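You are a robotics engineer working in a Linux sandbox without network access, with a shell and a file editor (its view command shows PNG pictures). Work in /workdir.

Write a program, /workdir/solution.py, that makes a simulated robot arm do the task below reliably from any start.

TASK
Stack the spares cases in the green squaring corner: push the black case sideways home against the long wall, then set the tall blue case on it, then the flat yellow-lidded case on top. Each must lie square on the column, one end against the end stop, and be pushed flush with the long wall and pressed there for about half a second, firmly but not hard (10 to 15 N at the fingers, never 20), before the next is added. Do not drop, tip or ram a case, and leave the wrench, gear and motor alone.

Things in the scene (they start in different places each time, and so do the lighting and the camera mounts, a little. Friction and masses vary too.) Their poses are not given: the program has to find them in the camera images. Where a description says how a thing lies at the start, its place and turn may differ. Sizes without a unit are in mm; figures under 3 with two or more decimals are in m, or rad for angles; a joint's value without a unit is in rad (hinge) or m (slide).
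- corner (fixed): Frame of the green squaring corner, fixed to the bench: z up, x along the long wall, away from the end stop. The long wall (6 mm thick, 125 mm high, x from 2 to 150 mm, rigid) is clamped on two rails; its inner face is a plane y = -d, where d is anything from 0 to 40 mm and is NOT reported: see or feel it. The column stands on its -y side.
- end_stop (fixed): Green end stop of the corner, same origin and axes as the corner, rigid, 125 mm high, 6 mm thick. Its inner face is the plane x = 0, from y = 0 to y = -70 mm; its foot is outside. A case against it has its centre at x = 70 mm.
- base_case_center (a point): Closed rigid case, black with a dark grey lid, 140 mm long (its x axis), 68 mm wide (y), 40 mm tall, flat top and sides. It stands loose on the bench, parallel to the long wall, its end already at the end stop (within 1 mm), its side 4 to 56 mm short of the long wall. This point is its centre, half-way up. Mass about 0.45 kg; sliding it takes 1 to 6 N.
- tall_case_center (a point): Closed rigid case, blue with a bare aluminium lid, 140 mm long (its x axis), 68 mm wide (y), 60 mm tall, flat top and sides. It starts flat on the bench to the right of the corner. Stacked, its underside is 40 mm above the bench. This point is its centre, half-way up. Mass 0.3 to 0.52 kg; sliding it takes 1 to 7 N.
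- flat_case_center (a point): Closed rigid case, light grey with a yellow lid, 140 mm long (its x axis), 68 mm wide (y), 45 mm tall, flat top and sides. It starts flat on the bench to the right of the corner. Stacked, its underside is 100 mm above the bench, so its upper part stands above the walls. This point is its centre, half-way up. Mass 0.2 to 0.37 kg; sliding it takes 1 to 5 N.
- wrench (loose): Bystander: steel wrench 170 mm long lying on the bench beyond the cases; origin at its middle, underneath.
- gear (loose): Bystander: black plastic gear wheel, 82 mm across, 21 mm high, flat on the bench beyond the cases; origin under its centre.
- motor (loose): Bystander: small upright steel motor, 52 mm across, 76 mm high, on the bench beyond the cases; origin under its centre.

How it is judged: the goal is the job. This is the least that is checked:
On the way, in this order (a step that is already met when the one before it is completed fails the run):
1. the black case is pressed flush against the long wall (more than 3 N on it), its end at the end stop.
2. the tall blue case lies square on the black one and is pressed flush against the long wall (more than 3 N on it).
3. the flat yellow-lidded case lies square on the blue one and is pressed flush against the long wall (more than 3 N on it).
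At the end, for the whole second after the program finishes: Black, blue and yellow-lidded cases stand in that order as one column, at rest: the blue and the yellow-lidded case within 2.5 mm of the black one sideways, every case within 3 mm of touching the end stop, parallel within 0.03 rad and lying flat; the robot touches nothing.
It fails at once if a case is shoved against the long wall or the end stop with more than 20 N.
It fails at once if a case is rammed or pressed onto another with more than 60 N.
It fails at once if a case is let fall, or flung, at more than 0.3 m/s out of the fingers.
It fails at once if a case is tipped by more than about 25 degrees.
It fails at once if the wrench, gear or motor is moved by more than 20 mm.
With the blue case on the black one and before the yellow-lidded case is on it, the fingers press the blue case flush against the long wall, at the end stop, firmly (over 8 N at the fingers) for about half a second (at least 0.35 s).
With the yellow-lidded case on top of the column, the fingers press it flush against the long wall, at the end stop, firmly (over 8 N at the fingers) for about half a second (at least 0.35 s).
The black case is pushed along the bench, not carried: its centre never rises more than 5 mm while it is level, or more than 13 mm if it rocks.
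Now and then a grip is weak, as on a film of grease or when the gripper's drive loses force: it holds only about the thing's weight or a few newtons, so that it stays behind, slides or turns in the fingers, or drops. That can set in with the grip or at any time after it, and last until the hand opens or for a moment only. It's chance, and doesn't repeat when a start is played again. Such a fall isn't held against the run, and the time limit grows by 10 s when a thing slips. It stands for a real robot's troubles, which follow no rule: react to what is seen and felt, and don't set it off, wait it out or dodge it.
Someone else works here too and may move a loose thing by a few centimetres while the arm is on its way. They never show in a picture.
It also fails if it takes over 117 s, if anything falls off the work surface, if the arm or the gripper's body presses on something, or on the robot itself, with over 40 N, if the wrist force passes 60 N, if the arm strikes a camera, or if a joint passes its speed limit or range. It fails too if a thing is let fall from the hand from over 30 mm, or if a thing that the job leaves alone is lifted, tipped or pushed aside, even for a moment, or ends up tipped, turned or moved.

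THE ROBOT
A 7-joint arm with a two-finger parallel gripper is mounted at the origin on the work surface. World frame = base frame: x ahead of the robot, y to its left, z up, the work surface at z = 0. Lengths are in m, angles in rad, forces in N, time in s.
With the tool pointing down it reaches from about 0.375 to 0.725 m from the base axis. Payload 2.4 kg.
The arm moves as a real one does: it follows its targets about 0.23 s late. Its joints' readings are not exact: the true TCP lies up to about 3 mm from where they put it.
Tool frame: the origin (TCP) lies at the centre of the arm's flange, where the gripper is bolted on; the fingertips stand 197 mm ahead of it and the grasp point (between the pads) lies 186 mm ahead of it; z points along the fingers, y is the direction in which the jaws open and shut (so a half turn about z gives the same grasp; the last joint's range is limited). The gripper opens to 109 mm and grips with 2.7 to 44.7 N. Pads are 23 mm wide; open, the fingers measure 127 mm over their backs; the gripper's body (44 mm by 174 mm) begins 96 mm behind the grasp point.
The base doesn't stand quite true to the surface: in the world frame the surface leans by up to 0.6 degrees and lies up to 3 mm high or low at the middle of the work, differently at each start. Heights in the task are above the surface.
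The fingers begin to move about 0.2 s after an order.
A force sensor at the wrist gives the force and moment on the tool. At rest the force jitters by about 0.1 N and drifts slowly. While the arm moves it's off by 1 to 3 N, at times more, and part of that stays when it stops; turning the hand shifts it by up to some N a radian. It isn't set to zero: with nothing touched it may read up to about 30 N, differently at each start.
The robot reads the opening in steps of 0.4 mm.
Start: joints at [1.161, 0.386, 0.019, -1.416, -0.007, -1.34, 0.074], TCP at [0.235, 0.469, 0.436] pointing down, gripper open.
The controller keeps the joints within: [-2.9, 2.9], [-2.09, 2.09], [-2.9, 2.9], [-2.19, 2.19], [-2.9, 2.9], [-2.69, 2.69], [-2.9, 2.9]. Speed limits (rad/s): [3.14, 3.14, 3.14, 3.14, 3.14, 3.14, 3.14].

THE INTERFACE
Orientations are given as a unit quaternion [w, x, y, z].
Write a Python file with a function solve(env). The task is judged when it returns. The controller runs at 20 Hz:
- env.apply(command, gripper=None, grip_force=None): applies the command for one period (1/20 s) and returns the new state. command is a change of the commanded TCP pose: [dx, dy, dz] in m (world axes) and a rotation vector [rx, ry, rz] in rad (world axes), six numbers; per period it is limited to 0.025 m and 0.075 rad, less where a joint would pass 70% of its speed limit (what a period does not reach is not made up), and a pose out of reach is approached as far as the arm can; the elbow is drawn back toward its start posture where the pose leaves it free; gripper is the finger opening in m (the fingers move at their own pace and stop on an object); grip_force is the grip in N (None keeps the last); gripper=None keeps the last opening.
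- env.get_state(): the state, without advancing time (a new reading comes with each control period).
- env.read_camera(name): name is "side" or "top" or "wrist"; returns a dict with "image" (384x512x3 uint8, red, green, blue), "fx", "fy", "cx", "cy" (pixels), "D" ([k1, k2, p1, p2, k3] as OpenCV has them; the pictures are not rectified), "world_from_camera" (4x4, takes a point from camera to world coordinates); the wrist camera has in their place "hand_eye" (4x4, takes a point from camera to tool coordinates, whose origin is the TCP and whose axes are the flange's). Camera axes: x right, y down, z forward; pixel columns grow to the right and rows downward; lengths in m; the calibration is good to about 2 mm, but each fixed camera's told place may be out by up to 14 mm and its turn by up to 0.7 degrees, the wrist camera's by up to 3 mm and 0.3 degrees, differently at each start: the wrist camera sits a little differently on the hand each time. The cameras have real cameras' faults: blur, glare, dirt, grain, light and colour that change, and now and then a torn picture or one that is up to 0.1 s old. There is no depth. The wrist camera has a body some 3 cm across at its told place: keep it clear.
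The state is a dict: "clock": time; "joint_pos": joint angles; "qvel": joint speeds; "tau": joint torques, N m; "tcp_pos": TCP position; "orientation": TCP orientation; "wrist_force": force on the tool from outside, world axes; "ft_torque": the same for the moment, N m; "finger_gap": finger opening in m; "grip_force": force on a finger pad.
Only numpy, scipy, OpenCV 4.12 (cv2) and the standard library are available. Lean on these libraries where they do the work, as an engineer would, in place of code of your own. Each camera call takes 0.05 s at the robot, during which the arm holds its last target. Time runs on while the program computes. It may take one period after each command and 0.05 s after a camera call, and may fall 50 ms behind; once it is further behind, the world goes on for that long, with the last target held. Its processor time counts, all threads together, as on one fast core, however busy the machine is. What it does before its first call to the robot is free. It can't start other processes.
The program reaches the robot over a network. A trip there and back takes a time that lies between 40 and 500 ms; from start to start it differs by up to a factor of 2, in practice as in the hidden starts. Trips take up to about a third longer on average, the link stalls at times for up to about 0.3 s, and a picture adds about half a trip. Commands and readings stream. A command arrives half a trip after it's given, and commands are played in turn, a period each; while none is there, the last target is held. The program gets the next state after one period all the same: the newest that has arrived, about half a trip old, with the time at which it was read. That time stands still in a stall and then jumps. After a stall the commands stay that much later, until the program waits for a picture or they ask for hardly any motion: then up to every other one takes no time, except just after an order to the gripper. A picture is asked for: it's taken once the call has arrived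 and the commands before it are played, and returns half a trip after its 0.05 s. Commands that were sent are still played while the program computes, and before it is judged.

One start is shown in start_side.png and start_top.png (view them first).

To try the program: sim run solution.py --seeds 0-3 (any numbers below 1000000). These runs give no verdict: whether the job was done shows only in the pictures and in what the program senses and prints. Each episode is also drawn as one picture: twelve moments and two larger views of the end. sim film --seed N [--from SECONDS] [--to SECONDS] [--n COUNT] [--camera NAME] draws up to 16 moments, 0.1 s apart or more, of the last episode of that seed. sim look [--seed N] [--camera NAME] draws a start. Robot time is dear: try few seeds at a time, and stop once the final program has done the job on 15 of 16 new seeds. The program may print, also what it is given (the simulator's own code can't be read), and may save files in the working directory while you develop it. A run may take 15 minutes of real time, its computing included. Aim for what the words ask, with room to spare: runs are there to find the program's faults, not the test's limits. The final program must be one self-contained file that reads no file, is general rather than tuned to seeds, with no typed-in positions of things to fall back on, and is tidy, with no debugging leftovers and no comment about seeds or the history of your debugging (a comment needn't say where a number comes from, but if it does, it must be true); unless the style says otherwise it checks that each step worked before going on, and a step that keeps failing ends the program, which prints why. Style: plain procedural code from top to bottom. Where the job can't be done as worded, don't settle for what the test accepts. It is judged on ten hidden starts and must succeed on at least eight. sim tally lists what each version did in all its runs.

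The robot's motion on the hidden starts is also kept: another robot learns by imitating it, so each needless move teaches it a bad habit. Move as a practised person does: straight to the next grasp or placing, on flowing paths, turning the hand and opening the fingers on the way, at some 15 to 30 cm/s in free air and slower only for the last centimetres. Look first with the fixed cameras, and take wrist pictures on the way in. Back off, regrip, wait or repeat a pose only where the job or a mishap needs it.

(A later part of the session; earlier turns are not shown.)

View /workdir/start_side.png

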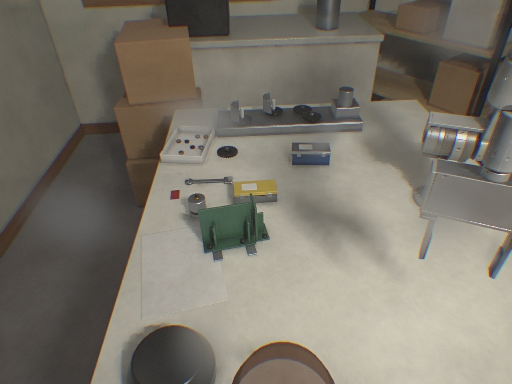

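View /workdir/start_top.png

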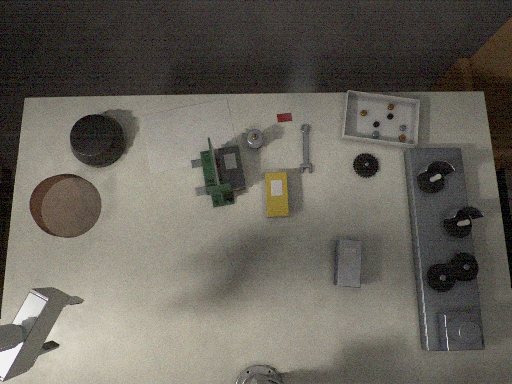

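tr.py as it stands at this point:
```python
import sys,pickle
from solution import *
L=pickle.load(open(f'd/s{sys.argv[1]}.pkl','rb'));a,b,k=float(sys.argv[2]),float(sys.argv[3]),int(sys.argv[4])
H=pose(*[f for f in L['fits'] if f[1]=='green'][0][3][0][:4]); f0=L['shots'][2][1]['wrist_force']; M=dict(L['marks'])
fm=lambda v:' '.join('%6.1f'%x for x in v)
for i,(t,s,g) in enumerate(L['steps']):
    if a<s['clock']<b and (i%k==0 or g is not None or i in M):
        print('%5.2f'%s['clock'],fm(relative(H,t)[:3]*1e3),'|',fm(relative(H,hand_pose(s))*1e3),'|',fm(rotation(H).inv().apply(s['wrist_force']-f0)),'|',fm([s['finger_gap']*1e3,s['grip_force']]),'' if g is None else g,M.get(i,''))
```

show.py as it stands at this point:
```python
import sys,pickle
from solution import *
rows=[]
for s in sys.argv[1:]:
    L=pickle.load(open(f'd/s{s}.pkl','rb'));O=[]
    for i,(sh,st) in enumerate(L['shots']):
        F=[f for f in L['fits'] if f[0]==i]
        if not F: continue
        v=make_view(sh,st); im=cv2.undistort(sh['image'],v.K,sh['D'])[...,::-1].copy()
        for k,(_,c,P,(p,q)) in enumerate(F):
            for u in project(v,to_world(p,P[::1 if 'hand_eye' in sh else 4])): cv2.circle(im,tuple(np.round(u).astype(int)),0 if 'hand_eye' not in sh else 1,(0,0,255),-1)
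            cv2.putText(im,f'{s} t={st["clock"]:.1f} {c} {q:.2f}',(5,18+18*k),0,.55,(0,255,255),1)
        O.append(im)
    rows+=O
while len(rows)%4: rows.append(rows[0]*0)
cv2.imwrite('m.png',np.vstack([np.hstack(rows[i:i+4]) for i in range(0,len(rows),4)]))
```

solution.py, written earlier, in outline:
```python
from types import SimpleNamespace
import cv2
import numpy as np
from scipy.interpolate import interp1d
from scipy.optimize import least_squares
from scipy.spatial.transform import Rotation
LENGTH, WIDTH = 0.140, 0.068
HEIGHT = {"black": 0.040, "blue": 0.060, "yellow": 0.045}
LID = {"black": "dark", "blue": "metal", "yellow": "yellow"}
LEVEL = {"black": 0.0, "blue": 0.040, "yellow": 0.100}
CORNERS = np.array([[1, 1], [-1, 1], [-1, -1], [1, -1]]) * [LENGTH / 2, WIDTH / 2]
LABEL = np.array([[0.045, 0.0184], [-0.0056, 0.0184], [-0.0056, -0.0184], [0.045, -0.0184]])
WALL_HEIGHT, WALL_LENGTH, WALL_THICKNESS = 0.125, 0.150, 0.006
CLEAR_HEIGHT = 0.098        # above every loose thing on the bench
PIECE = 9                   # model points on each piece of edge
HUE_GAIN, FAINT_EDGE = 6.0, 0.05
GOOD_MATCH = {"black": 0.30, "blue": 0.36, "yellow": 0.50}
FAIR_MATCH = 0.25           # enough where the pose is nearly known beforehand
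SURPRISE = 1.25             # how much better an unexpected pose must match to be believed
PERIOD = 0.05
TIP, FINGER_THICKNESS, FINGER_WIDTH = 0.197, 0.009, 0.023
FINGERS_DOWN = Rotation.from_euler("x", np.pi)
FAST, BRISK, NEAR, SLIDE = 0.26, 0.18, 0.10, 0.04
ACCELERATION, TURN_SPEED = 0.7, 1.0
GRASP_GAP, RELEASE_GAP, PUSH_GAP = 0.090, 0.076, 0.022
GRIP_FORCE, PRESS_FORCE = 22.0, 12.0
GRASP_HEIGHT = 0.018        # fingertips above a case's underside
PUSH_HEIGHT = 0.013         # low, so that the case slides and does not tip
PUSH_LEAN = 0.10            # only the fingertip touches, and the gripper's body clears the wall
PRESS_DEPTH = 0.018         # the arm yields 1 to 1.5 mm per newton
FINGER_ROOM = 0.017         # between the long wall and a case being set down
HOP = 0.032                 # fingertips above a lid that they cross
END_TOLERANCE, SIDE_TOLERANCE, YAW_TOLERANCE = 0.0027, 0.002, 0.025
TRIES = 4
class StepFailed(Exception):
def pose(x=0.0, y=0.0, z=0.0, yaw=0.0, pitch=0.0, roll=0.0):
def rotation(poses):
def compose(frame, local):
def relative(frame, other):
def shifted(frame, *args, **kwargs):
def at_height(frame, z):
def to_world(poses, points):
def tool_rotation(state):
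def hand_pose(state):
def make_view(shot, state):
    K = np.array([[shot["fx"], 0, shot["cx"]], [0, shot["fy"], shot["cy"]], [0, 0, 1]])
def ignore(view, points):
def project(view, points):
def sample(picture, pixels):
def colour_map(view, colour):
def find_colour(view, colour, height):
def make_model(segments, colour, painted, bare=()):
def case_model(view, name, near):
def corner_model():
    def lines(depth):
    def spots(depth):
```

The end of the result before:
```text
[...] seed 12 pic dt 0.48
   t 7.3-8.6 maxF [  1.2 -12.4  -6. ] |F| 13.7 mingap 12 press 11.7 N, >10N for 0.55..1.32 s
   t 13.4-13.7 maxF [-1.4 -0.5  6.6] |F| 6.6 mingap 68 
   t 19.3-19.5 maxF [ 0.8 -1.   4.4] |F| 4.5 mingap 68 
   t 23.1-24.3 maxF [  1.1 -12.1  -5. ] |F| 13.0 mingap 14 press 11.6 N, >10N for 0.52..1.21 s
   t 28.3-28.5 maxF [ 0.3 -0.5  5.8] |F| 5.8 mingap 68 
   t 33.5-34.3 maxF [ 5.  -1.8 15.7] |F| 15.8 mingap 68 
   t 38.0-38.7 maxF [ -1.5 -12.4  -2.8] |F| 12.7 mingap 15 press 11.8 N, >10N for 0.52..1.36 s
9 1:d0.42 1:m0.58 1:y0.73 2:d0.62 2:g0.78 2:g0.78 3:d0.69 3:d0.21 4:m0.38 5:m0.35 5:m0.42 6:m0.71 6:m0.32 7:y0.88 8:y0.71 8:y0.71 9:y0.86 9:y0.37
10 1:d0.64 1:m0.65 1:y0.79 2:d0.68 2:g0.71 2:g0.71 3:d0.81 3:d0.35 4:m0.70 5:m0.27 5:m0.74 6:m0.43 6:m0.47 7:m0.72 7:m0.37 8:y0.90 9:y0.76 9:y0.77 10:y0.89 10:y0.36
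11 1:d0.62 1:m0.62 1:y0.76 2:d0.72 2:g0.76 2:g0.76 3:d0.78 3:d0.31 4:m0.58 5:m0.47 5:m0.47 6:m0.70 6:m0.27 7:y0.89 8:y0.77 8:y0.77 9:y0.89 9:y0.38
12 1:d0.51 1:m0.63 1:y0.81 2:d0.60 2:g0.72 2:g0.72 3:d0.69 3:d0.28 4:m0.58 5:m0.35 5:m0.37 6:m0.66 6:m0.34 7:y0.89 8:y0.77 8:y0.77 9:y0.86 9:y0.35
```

```bash
cd /workdir; python3 tr.py 10 12 20 3; echo; python3 tr.py 11 17.3 20.2 2; echo; python3 tr.py 12 17.6 20.4 3; python3 show.py 9
```

View /workdir/pics/film_21_10.png

View /workdir/m.png

```text
12.06   78.0 -484.7   29.2 |   77.4 -480.1   87.3   45.3    1.0    0.8 |   -0.1    0.4   -0.5 |   90.0    0.0  
12.19   78.0 -484.7   16.3 |   77.2 -486.0   72.4   41.2   -0.5    0.3 |    1.2   -0.5    0.2 |   90.0    0.0  
12.37   78.0 -484.7   12.7 |   77.7 -486.3   54.1   42.7   -0.6    0.5 |    0.7    0.6    0.3 |   90.0    0.0  
12.46   78.0 -484.7   12.6 |   78.0 -486.0   44.9   44.1   -0.6    0.5 |   -0.5   -0.1    0.0 |   90.0    0.0 0.0 
12.51   78.0 -484.7   12.6 |   78.0 -485.8   39.9   44.9   -0.5    0.5 |   -0.4   -0.9    0.1 |   90.0    0.0  
12.67   78.0 -484.7   12.6 |   78.1 -485.3   25.2   46.0   -0.2    0.7 |    0.9    0.1   -1.3 |   90.0    0.0  
12.78   78.0 -484.7   12.6 |   78.0 -485.2   18.3   46.1   -0.0    0.7 |    0.6    0.3    0.1 |   90.0    0.0  
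12.96   78.0 -484.7   12.6 |   78.1 -485.4   14.5   46.0   -0.7    0.4 |    0.5    0.2    0.2 |   89.6    0.0  
13.12   78.0 -484.7   12.6 |   78.1 -485.0   13.6   46.5   -0.5    1.3 |   -0.4    1.9    0.4 |   70.6    0.4  
13.25   78.0 -484.7   13.5 |   78.3 -484.9   13.5   49.0   -0.6    0.5 |   -0.1    0.3    1.9 |   67.9   22.0  
13.42   78.0 -484.7   23.8 |   78.4 -485.0   13.3   47.8   -0.7    0.3 |   -0.3    0.2    2.9 |   67.9   22.0  
13.57   78.0 -484.7   47.1 |   78.4 -484.9   13.2   47.5   -0.8    0.3 |   -0.3    0.3    2.9 |   67.9   22.0  
13.71   77.9 -484.1   74.2 |   78.5 -484.9   13.1   47.0   -0.7    0.3 |    0.3    0.1    2.9 |   67.9   22.0  
13.87   76.5 -474.1  100.8 |   75.6 -483.9   15.5   41.7    6.3    3.8 |    0.2   -0.2   -4.3 |   67.9   22.0  
14.01   72.6 -446.8  114.2 |   75.8 -484.5   32.0   46.5    6.2    3.3 |   -0.6    0.2   -4.5 |   67.9   22.0  
14.17   67.4 -410.9  115.4 |   77.3 -484.9   58.0   46.1    1.8    1.5 |    0.3   -1.1   -3.7 |   67.5   22.0  
14.32   63.8 -385.2  115.4 |   76.9 -482.9   86.2   38.1   -3.3   -2.4 |    0.2   -0.3    0.1 |   24.8    0.0 0.076 
14.47   63.8 -385.2  117.8 |   76.0 -464.0  105.3   36.5   -5.3   -2.2 |    0.7   -1.5   -0.4 |    1.6    0.0  
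14.62   63.8 -385.4  131.7 |   72.5 -431.7  113.4   36.5   -4.5   -0.2 |    0.9    0.2   -1.5 |    0.4    0.0  
14.72   64.2 -388.8  144.7 |   69.0 -408.1  115.5   38.7   -1.1    0.9 |   -0.0   -0.1   -0.8 |    0.4    0.0 0.09 
14.78   64.8 -393.1  149.6 |   68.3 -396.7  116.0   44.6   -1.8    3.0 |    0.2    2.3   -1.3 |    0.4    0.0  
14.89   67.9 -415.0  154.4 |   65.8 -389.1  117.1   37.8   -0.7    1.6 |    0.4    0.5   -0.7 |    9.7    0.0  
15.03   72.3 -447.2  154.4 |   63.9 -386.8  122.3   34.4    0.1    1.2 |    0.9    0.7   -1.4 |   29.5    0.0  
15.21   75.9 -473.1  154.4 |   63.9 -390.0  139.1   34.2    1.0    0.4 |   -0.3    1.0   -0.2 |   55.5    0.0  
15.35   77.3 -483.9  154.4 |   66.5 -402.7  150.4   36.6   -2.2   -0.0 |   -0.4    0.9    0.1 |   76.0    0.0  
15.50   77.5 -484.9  154.4 |   70.3 -427.5  155.3   39.5   -3.9   -1.0 |    0.3    1.2   -0.3 |   89.2    0.0  
15.66   77.5 -484.9  154.4 |   73.7 -457.6  156.1   39.7   -3.2   -1.2 |   -0.0    0.3    0.1 |   90.0    0.0  
15.82   77.5 -484.9  154.4 |   75.8 -478.2  155.5   33.7   -3.2   -1.2 |    0.6   -0.0   -0.7 |   90.0    0.0  
16.88   77.5 -484.9  154.3 |   77.6 -485.6  155.0   42.9   -0.8    0.4 |    0.2    0.2   -0.1 |   90.0    0.0 0.09 pic
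17.01   77.3 -484.9  152.0 |   77.6 -485.6  155.0   42.9   -0.8    0.4 |    0.2    0.3   -0.2 |   90.0    0.0  
17.14   76.6 -485.1  138.0 |   77.6 -485.6  155.0   42.9   -0.8    0.4 |    0.2    0.2   -0.2 |   90.0    0.0  
17.32   75.8 -485.3  118.3 |   77.6 -485.7  154.2   43.0   -0.1    0.5 |   -0.1    0.1    0.3 |   90.0    0.0  
17.46   75.4 -485.3  100.7 |   78.2 -485.8  145.8   43.6   -2.9   -0.1 |    1.0   -0.0    0.1 |   90.0    0.0  
17.60   75.4 -485.3   85.4 |   77.0 -485.2  132.8   44.9   -0.7    1.0 |    0.2   -0.6   -1.1 |   90.0    0.0  
17.76   75.4 -485.3   70.4 |   76.2 -485.4  115.3   45.2    0.0    0.8 |   -0.3   -0.5    0.3 |   90.0    0.0  
17.90   75.4 -485.3   55.4 |   75.8 -485.8   99.9   44.7   -0.1    0.5 |    0.8   -0.4   -0.3 |   90.0    0.0  
18.06   75.4 -485.3   40.4 |   75.7 -486.1   83.6   44.2   -0.5    0.5 |    0.6    0.3   -0.2 |   90.0    0.0  
18.18   75.4 -485.3   25.5 |   75.6 -486.3   71.0   43.9   -0.7    0.6 |    0.0   -0.0   -0.3 |   90.0    0.0  
18.37   75.4 -485.3   14.7 |   75.5 -486.5   52.6   43.1   -0.9    0.9 |    0.0    0.1    0.0 |   90.0    0.0  
18.52   75.4 -485.3   12.9 |   75.4 -486.7   37.6   42.8   -0.8    0.6 |    0.4   -0.5   -0.2 |   90.0    0.0  
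18.56   75.4 -485.3   12.9 |   75.4 -486.7   33.6   42.8   -0.7    0.6 |   -0.4   -0.5   -0.4 |   90.0    0.0 0.0 
18.65   75.4 -485.3   12.9 |   75.4 -486.5   25.5   43.2   -0.5    0.7 |    0.1   -0.2   -0.9 |   90.0    0.0  
18.82   75.4 -485.3   12.9 |   75.4 -486.2   17.0   43.7   -0.5    0.6 |    0.2    0.3   -0.6 |   90.0    0.0  
18.97   75.4 -485.3   12.9 |   75.6 -486.1   14.6   44.0   -0.9    0.3 |    0.0   -0.0   -0.4 |   87.7    0.0  
19.11   75.4 -485.3   12.9 |   75.6 -485.9   13.9   44.0   -1.0    1.0 |   -0.4    1.9   -0.5 |   69.5    0.0  
19.27   75.4 -485.3   13.8 |   75.7 -486.0   13.9   45.0   -1.0    0.0 |   -0.1    0.1    0.8 |   67.9   22.0  
19.38   75.4 -485.3   24.1 |   75.7 -485.9   13.8   45.1   -0.9    0.0 |   -0.1    0.0    1.7 |   67.9   22.0  
19.52   75.4 -485.3   47.4 |   75.7 -486.0   13.9   45.0   -0.9   -0.0 |   -0.5    0.2    2.2 |   67.9   22.0  
19.69   75.3 -484.7   74.5 |   75.5 -485.8   13.9   44.7   -0.1    0.1 |    1.9   -0.4   -3.3 |   67.9   22.0  
19.86   73.9 -474.5  101.0 |   72.9 -484.8   26.8   43.4    7.8    3.4 |    1.5    0.3   -2.9 |   67.9   22.0  

17.40   -1.0  -16.8   60.2 |    0.7  -16.9   64.0   -0.1   -1.1    1.1 |   -0.4   -0.3   -3.7 |   67.9   22.0  
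17.52   -1.3  -16.8   59.7 |    0.2  -16.9   63.2   -0.7   -1.1    1.1 |    0.3   -0.2   -3.9 |   67.9   22.0  
17.62   -1.5  -16.8   59.2 |   -0.1  -16.9   62.7   -0.6   -1.1    1.1 |    0.2   -0.1   -3.8 |   67.9   22.0  
17.73   -1.6  -16.8   58.7 |   -0.2  -16.9   62.1   -3.9   -1.4    1.2 |    0.3   -0.5   -3.7 |   67.9   22.0  
17.83   -1.8  -16.8   58.2 |   -0.2  -16.9   61.7   -2.7   -2.0    1.3 |    0.7   -0.2   -3.4 |   67.9   22.0  
17.91   -2.0  -16.8   57.7 |   -0.1  -16.9   61.4   -2.3   -2.4    1.5 |    1.1   -0.0   -3.2 |   67.9   22.0  
18.02   -2.1  -16.8   57.2 |   -0.1  -16.9   60.9   -2.0   -2.9    1.6 |    2.0   -0.2   -3.2 |   67.9   22.0  
18.13   -2.2  -16.8   56.5 |   -0.1  -16.9   60.4   -1.9   -3.4    1.7 |    2.8   -0.3   -3.2 |   67.9   22.0  
18.23   -2.2  -16.8   55.8 |   -0.1  -16.9   60.0   -1.8   -3.8    1.8 |    3.7   -0.2   -3.3 |   67.9   22.0  
18.28   -2.2  -16.8   55.1 |   -0.1  -16.9   59.7   -1.8   -4.0    1.9 |    4.0   -0.2   -3.0 |   67.9   22.0  
18.44   -2.1  -16.8   54.4 |   -0.1  -17.1   59.0   -0.5   -4.8    0.9 |    5.0    0.2   -3.0 |   67.9   22.0  
18.53   -2.0  -16.8   53.7 |   -0.1  -17.3   58.5    0.3   -5.1    0.3 |    5.2    0.1   -2.6 |   67.9   22.0  
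18.54   -1.8  -16.8   53.0 |   -0.1  -17.3   58.5    0.3   -5.2    0.3 |    5.2    0.0   -2.1 |   67.9   22.0  
18.70   -1.6  -16.8   52.3 |   -0.1  -17.4   57.5    0.3   -5.4    0.1 |    5.5   -0.0   -2.6 |   67.9   22.0  
18.82   -1.5  -16.8   51.6 |   -0.0  -17.5   56.6    0.4   -5.3    0.0 |    5.3    0.3   -1.8 |   67.9   22.0  
18.93   -1.3  -16.8   50.9 |   -0.1  -17.5   56.4    0.6   -5.1    0.1 |    4.1   -0.2    3.2 |   67.9   22.0  
18.98   -1.2  -16.8   50.2 |   -0.1  -17.5   56.4    0.6   -5.0    0.3 |    3.6   -0.6    6.0 |   67.9   22.0  
19.14   -1.2  -16.8   55.4 |   -0.1  -17.5   56.3    0.6   -5.0    0.9 |    1.2   -0.9   15.7 |   67.9   22.0 0.076 
19.22   -1.2  -16.8   55.4 |   -0.1  -17.5   56.3    0.4   -4.9    1.6 |    0.4   -0.9   19.3 |   67.9   22.0  
19.30   -1.2  -16.8   55.4 |   -0.1  -17.5   56.2    0.5   -4.8    2.4 |    0.0   -0.3   24.2 |   67.9   22.0  
19.42   -1.2  -16.8   55.4 |   -0.1  -17.5   56.2    0.4   -3.4    2.3 |   -1.4   -0.5   26.5 |   67.9   22.0  
19.47   -1.2  -16.8   55.4 |   -0.1  -17.5   56.2    0.4   -3.1    2.2 |   -2.6   -0.4   30.7 |   67.9   22.0  
19.62   -1.2  -16.8   55.4 |   -0.1  -17.5   56.2    0.4   -3.1    2.0 |   -0.3   -0.7   23.9 |   67.9   22.0  
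19.73   -1.2  -16.8   55.4 |   -3.8  -16.7   54.9    2.8    4.7    0.0 |    0.0   -0.6   -0.6 |   72.6    0.0  
19.83   -1.2  -16.8   55.6 |   -3.9  -15.2   54.8    8.6    3.3    1.2 |   -0.5    0.0   -0.2 |   75.7    0.0  
19.93   -1.2  -16.8   58.1 |   -3.6  -17.1   54.9    2.2    4.5    0.2 |   -0.4   -0.3    0.2 |   76.0    0.0  
20.01   -1.2  -16.8   66.7 |   -3.1  -17.3   54.9    1.4    3.2    0.1 |   -0.2   -0.1    0.1 |   76.0    0.0  
20.12   -1.2  -16.8   81.4 |   -2.5  -17.3   55.1    0.4    2.0    0.5 |    0.0   -0.0   -0.1 |   76.0    0.0  

17.66   -1.8  -18.8   63.1 |    6.7  -19.4   76.1    0.6   -2.5    2.0 |   -0.4   -0.7   -3.2 |   67.9   22.0  
17.81   -2.1  -18.8   62.4 |    2.4  -19.1   69.5    0.2   -2.0    1.2 |   -0.2   -0.9   -3.2 |   67.9   22.0  
17.96   -2.4  -18.8   61.6 |   -0.1  -19.2   66.0   -0.2   -2.2    0.9 |    0.6   -0.3   -2.5 |   67.9   22.0  
18.10   -2.7  -18.8   60.9 |   -1.2  -19.3   64.5   -0.6   -2.2    0.7 |    0.1   -0.4   -3.0 |   67.9   22.0  
18.27   -3.0  -18.8   60.1 |   -1.7  -19.4   63.6   -0.9   -2.5    0.8 |    0.4   -0.4   -3.1 |   67.9   22.0  
18.43   -3.3  -18.8   59.4 |   -2.0  -19.4   62.8   -2.0   -3.0    0.8 |    0.7   -0.5   -2.9 |   67.9   22.0  
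18.58   -3.6  -18.8   58.6 |   -2.0  -19.5   62.1   -1.9   -3.7    0.9 |    1.3   -0.6   -2.4 |   67.9   22.0  
18.71   -3.7  -18.8   57.8 |   -2.0  -19.5   61.5   -1.9   -4.1    1.0 |    2.4   -0.4   -2.4 |   67.9   22.0  
18.85   -3.8  -18.8   56.7 |   -2.4  -19.6   60.8   -1.7   -3.7    0.9 |    2.7   -0.3   -2.4 |   67.9   22.0  
19.03   -3.9  -18.8   55.7 |   -3.2  -19.5   59.7   -1.1   -2.8    0.7 |    2.3   -0.7   -2.4 |   67.9   22.0  
19.18   -3.9  -18.8   54.6 |   -3.4  -19.4   59.1   -0.8   -2.8    0.7 |    1.8   -0.4    0.1 |   67.9   22.0  
19.30   -4.1  -18.8   53.6 |   -3.4  -19.4   59.1   -0.9   -3.2    0.8 |    0.7   -0.9    4.4 |   67.9   22.0  
19.43   -4.1  -18.8   58.1 |   -3.7  -19.4   58.0   -0.8   -2.9    0.7 |    0.6   -1.0    4.2 |   67.9   22.0 0.076 
19.48   -4.1  -18.8   58.1 |   -3.8  -19.4   57.5   -0.8   -2.6    0.7 |    0.6   -1.0    4.2 |   67.9   22.0  
19.61   -4.1  -18.8   58.1 |   -4.0  -19.4   56.2   -0.7   -2.0    0.5 |    0.4   -0.7    3.9 |   67.9   22.0  
19.78   -4.1  -18.8   58.1 |   -4.2  -19.4   55.6   -0.4   -1.7    0.4 |    1.1   -0.8    2.3 |   67.9   22.0  
19.93   -4.1  -18.8   58.1 |   -7.2  -20.6   55.4    1.0    6.9   -3.5 |   -2.0   -1.3    0.1 |   72.6    0.0  
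20.07   -4.1  -18.8   58.9 |   -6.3  -20.0   55.6    0.8    4.2   -2.0 |    0.1   -0.3    0.2 |   75.7    0.0  
20.21   -4.1  -18.8   69.3 |   -5.1  -19.2   57.0    0.2    0.6    0.2 |    0.5   -0.4    0.5 |   76.0    0.0  
20.38   -4.1  -18.8   92.7 |   -4.6  -19.1   58.2   -0.1   -1.0    0.8 |    0.2   -0.5    0.0 |   76.0    0.0
```

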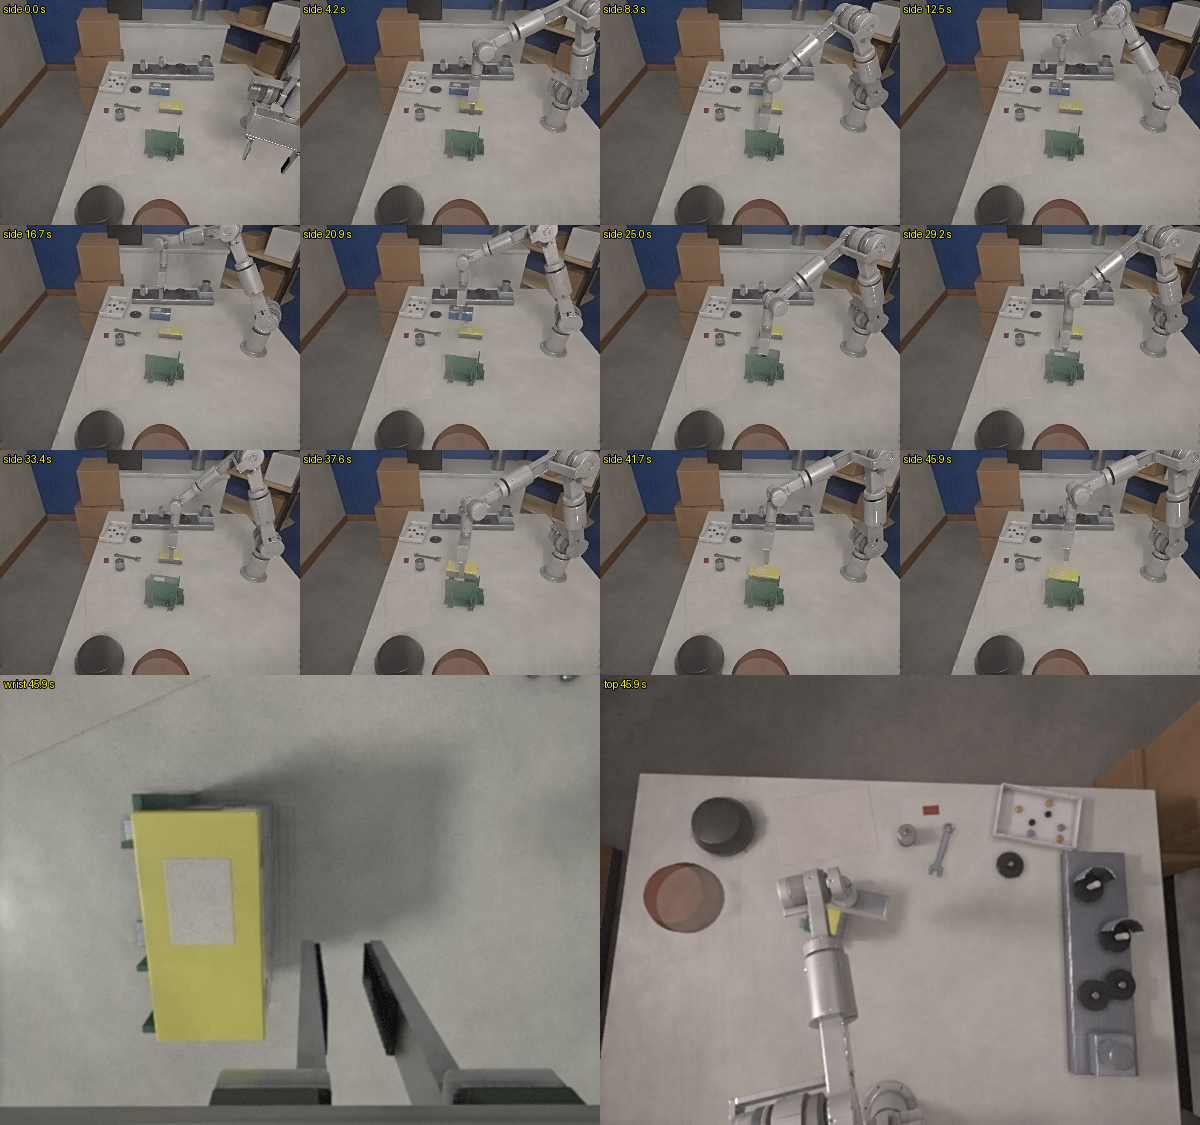

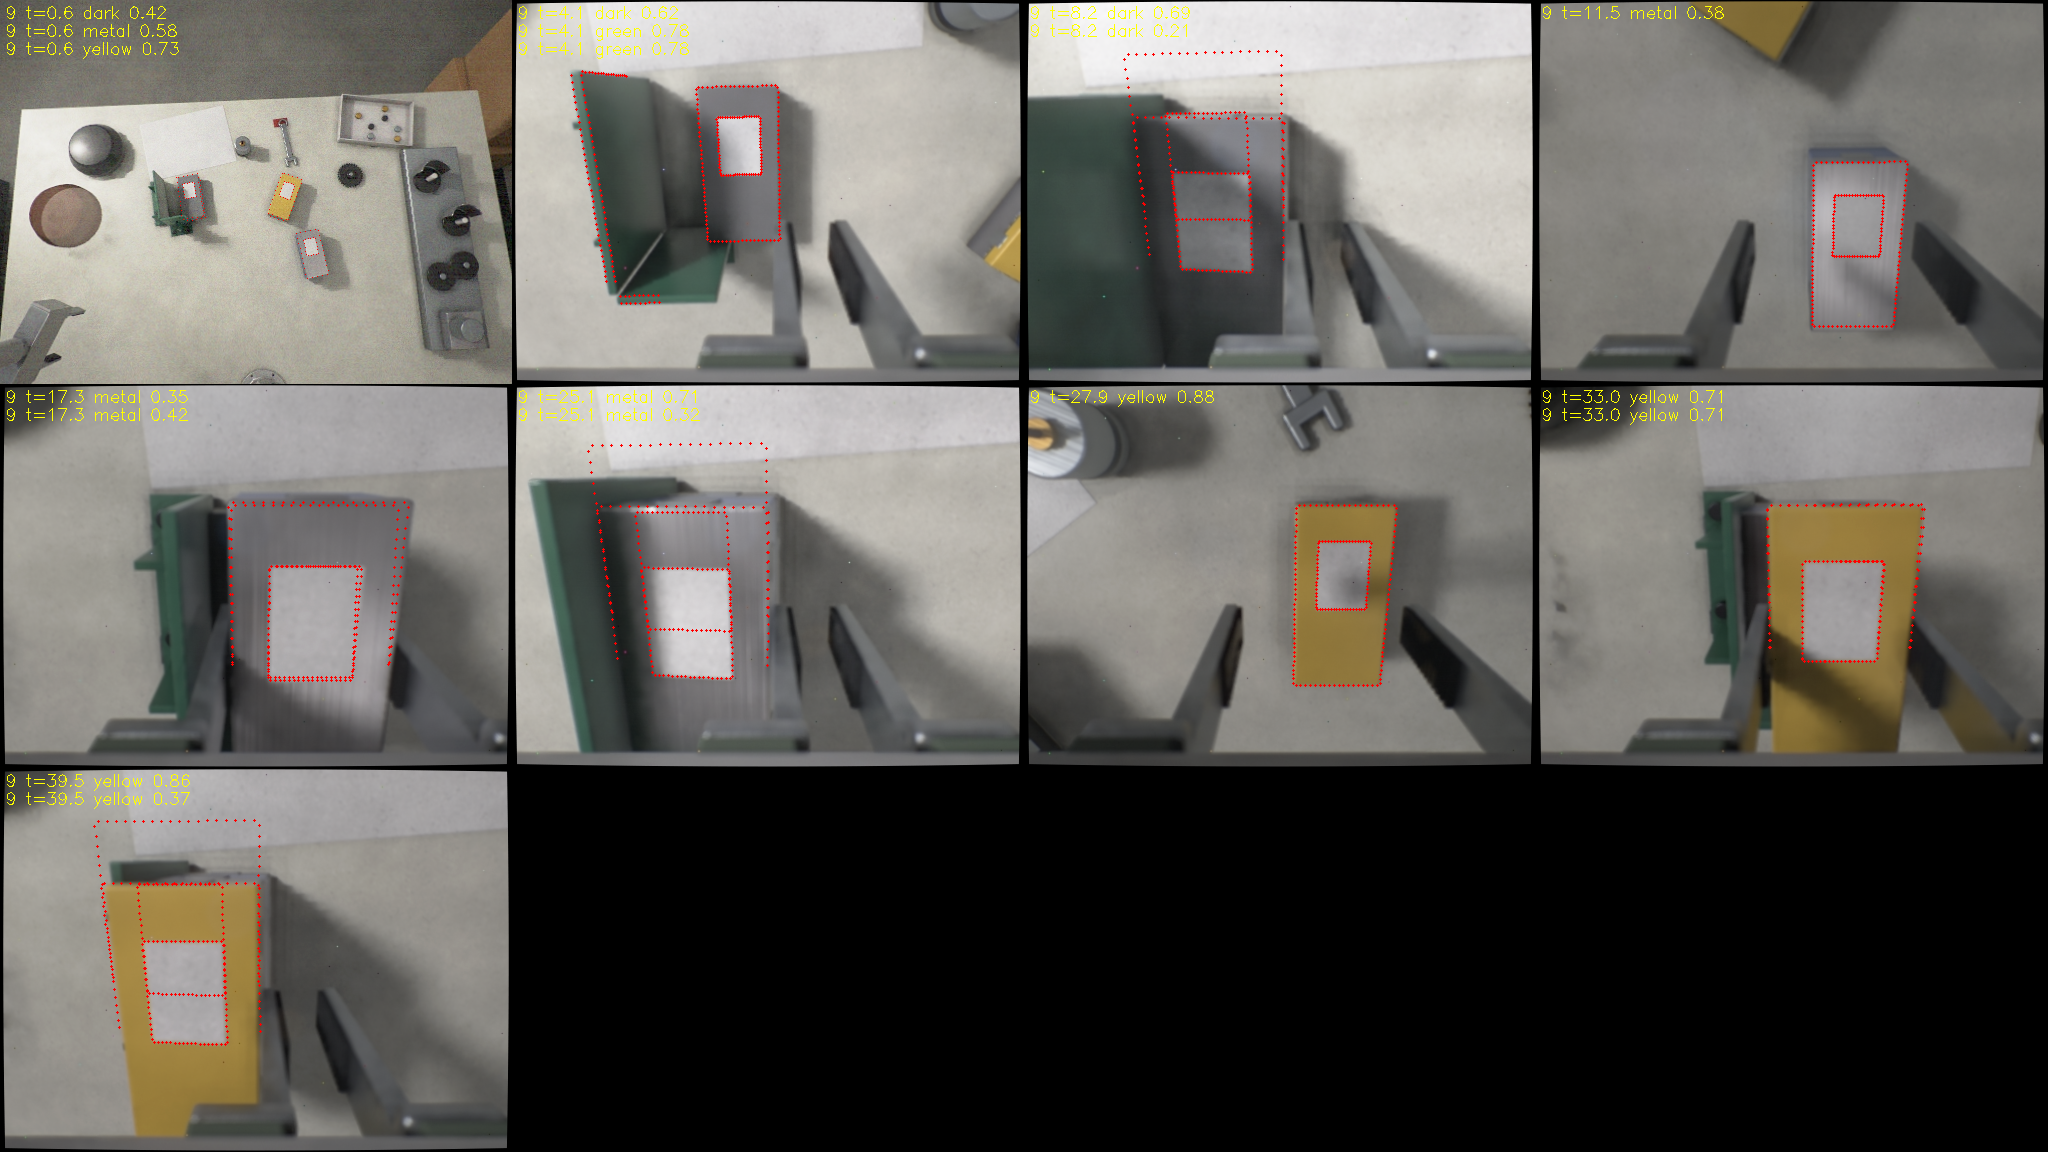

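```bash
cd /workdir; cat > st.py <<'E'
import sys,pickle
from solution import *
R=[]
for sd in sys.argv[1:]:
    L=pickle.load(open(f'd/s{sd}.pkl','rb'));H=pose(*[f for f in L['fits'] if f[1]=='green'][0][3][0][:4]); f0=L['shots'][2][1]['wrist_force']
    for (i,_),(sh,s) in zip(L['marks'],L['shots']):
        if s['finger_gap']<.03 and s['grip_force']>4:
            t=L['steps'][i-1][0];h=hand_pose(s);d=(relative(H,t)-relative(H,h))[:3]*1e3
            R.append([int(sd),np.hypot(*h[:2]),h[2],np.sin(np.arctan2(h[1],h[0])-H[3]),*d,*rotation(H).inv().apply(s['wrist_force']-f0),s['finger_gap']*1e3])
np.set_printoptions(precision=2,suppress=True,linewidth=200);R=np.array(R);print(R[np.argsort(R[:,1])])
E
python3 st.py 1 2 3 5 6 7 8 9 10 11 12
```

```text
[[ 11.     0.43   0.01   0.36  -0.64  10.34   0.45   1.91 -11.98  -6.46   7.37]
 [ 11.     0.43   0.11   0.36  -0.51  11.63   0.55   0.51 -12.07  -2.75  10.48]
 [ 11.     0.43   0.05   0.36  -0.79   9.93   0.67   3.   -11.51  -6.76   6.98]
 [ 10.     0.54   0.06   0.4   -0.99  14.26   1.56   1.62 -11.3   -5.64  14.74]
 [ 10.     0.54   0.12   0.39  -1.43  14.74   1.18   0.19 -11.9   -2.73  15.13]
 [ 10.     0.54   0.02   0.4   -1.42  14.22   1.36   2.43 -11.58  -6.87   8.54]
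 [ 12.     0.58   0.02   0.41  -1.06  15.41   1.48   0.74 -12.    -5.67  13.58]
 [ 12.     0.58   0.06   0.41  -1.39  14.67   1.36   1.14 -11.91  -4.65  15.91]
 [ 12.     0.58   0.12   0.41  -1.52  14.71   1.    -0.18 -12.5   -2.5   16.3 ]
 [  7.     0.59   0.06   0.54  -2.07  14.22   2.15   2.16 -11.55  -7.18  14.74]
 [  7.     0.59   0.02   0.54  -1.67  14.29   2.08   1.1  -11.62  -6.14  12.03]
 [  7.     0.59   0.12   0.54  -3.03  14.71   1.19   0.31 -12.09  -2.9   13.97]
 [  8.     0.6    0.01   0.2    0.98  14.12   0.15  -0.68 -11.99  -0.62  21.73]
 [  8.     0.6    0.11   0.2    0.16  15.65   0.21  -0.19 -11.97  -1.02  18.24]
 [  8.     0.6    0.05   0.2    0.11  15.51   0.09   0.72 -12.06  -1.16  17.85]
 [  6.     0.61   0.06   0.28  -0.04  16.11   0.9   -1.99 -12.32   0.07  18.62]
 [  6.     0.61   0.12   0.29  -0.79  15.     0.78   0.31 -12.16  -2.37  16.3 ]
 [  6.     0.61   0.06   0.29  -0.69  14.43   0.72  -0.   -12.29  -1.74  15.13]
 [  6.     0.61   0.02   0.29  -0.3   15.58   0.87  -0.99 -12.14  -0.75  10.48]
 [  9.     0.64   0.01   0.18   0.54  17.19   0.3   -1.1  -12.69  -1.22  21.34]
 [  9.     0.64   0.11   0.18   0.24  17.21   0.63  -3.01 -12.32  -0.21  21.34]
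 [  9.     0.64   0.05   0.18   0.25  16.48   0.43  -1.06 -12.53  -0.53  19.4 ]
 [  2.     0.67   0.01   0.44  -1.48  12.17  -0.64  -3.9  -10.07   6.39  19.79]
 [  2.     0.67   0.05   0.44  -1.48  12.09  -0.66  -3.94 -10.29   6.34  19.79]
 [  3.     0.67   0.01   0.21  -0.05  12.64   0.06   1.2   -9.3   -0.21  19.79]
 [  3.     0.67   0.11   0.21  -0.21  12.03   0.08  -0.92  -9.37   0.85  19.79]
 [  2.     0.67   0.12   0.44  -2.29  12.56  -0.61  -3.34  -9.58   4.4   19.79]
 [  3.     0.67   0.05   0.21  -0.28  11.9   -0.08   0.69  -8.84   0.45  19.79]
 [  5.     0.68   0.01   0.35  -1.42  17.41   1.43  -0.7  -11.85  -3.3   20.18]
 [  5.     0.68   0.05   0.35  -1.47  16.75   1.45  -1.74 -11.97  -2.72  19.01]
 [  5.     0.68   0.11   0.35  -2.18  17.76   1.39  -1.47 -12.17  -2.72  19.79]
 [  1.     0.69   0.05  -0.07   0.75  11.82   0.71   1.17  -8.93  -3.79  19.79]
 [  1.     0.69   0.11  -0.07   0.37  11.85   0.21   1.59  -8.91  -2.43  19.79]
 [  1.     0.69   0.01  -0.07   0.46  14.82   0.03   1.91 -10.53  -3.86  19.79]]
```

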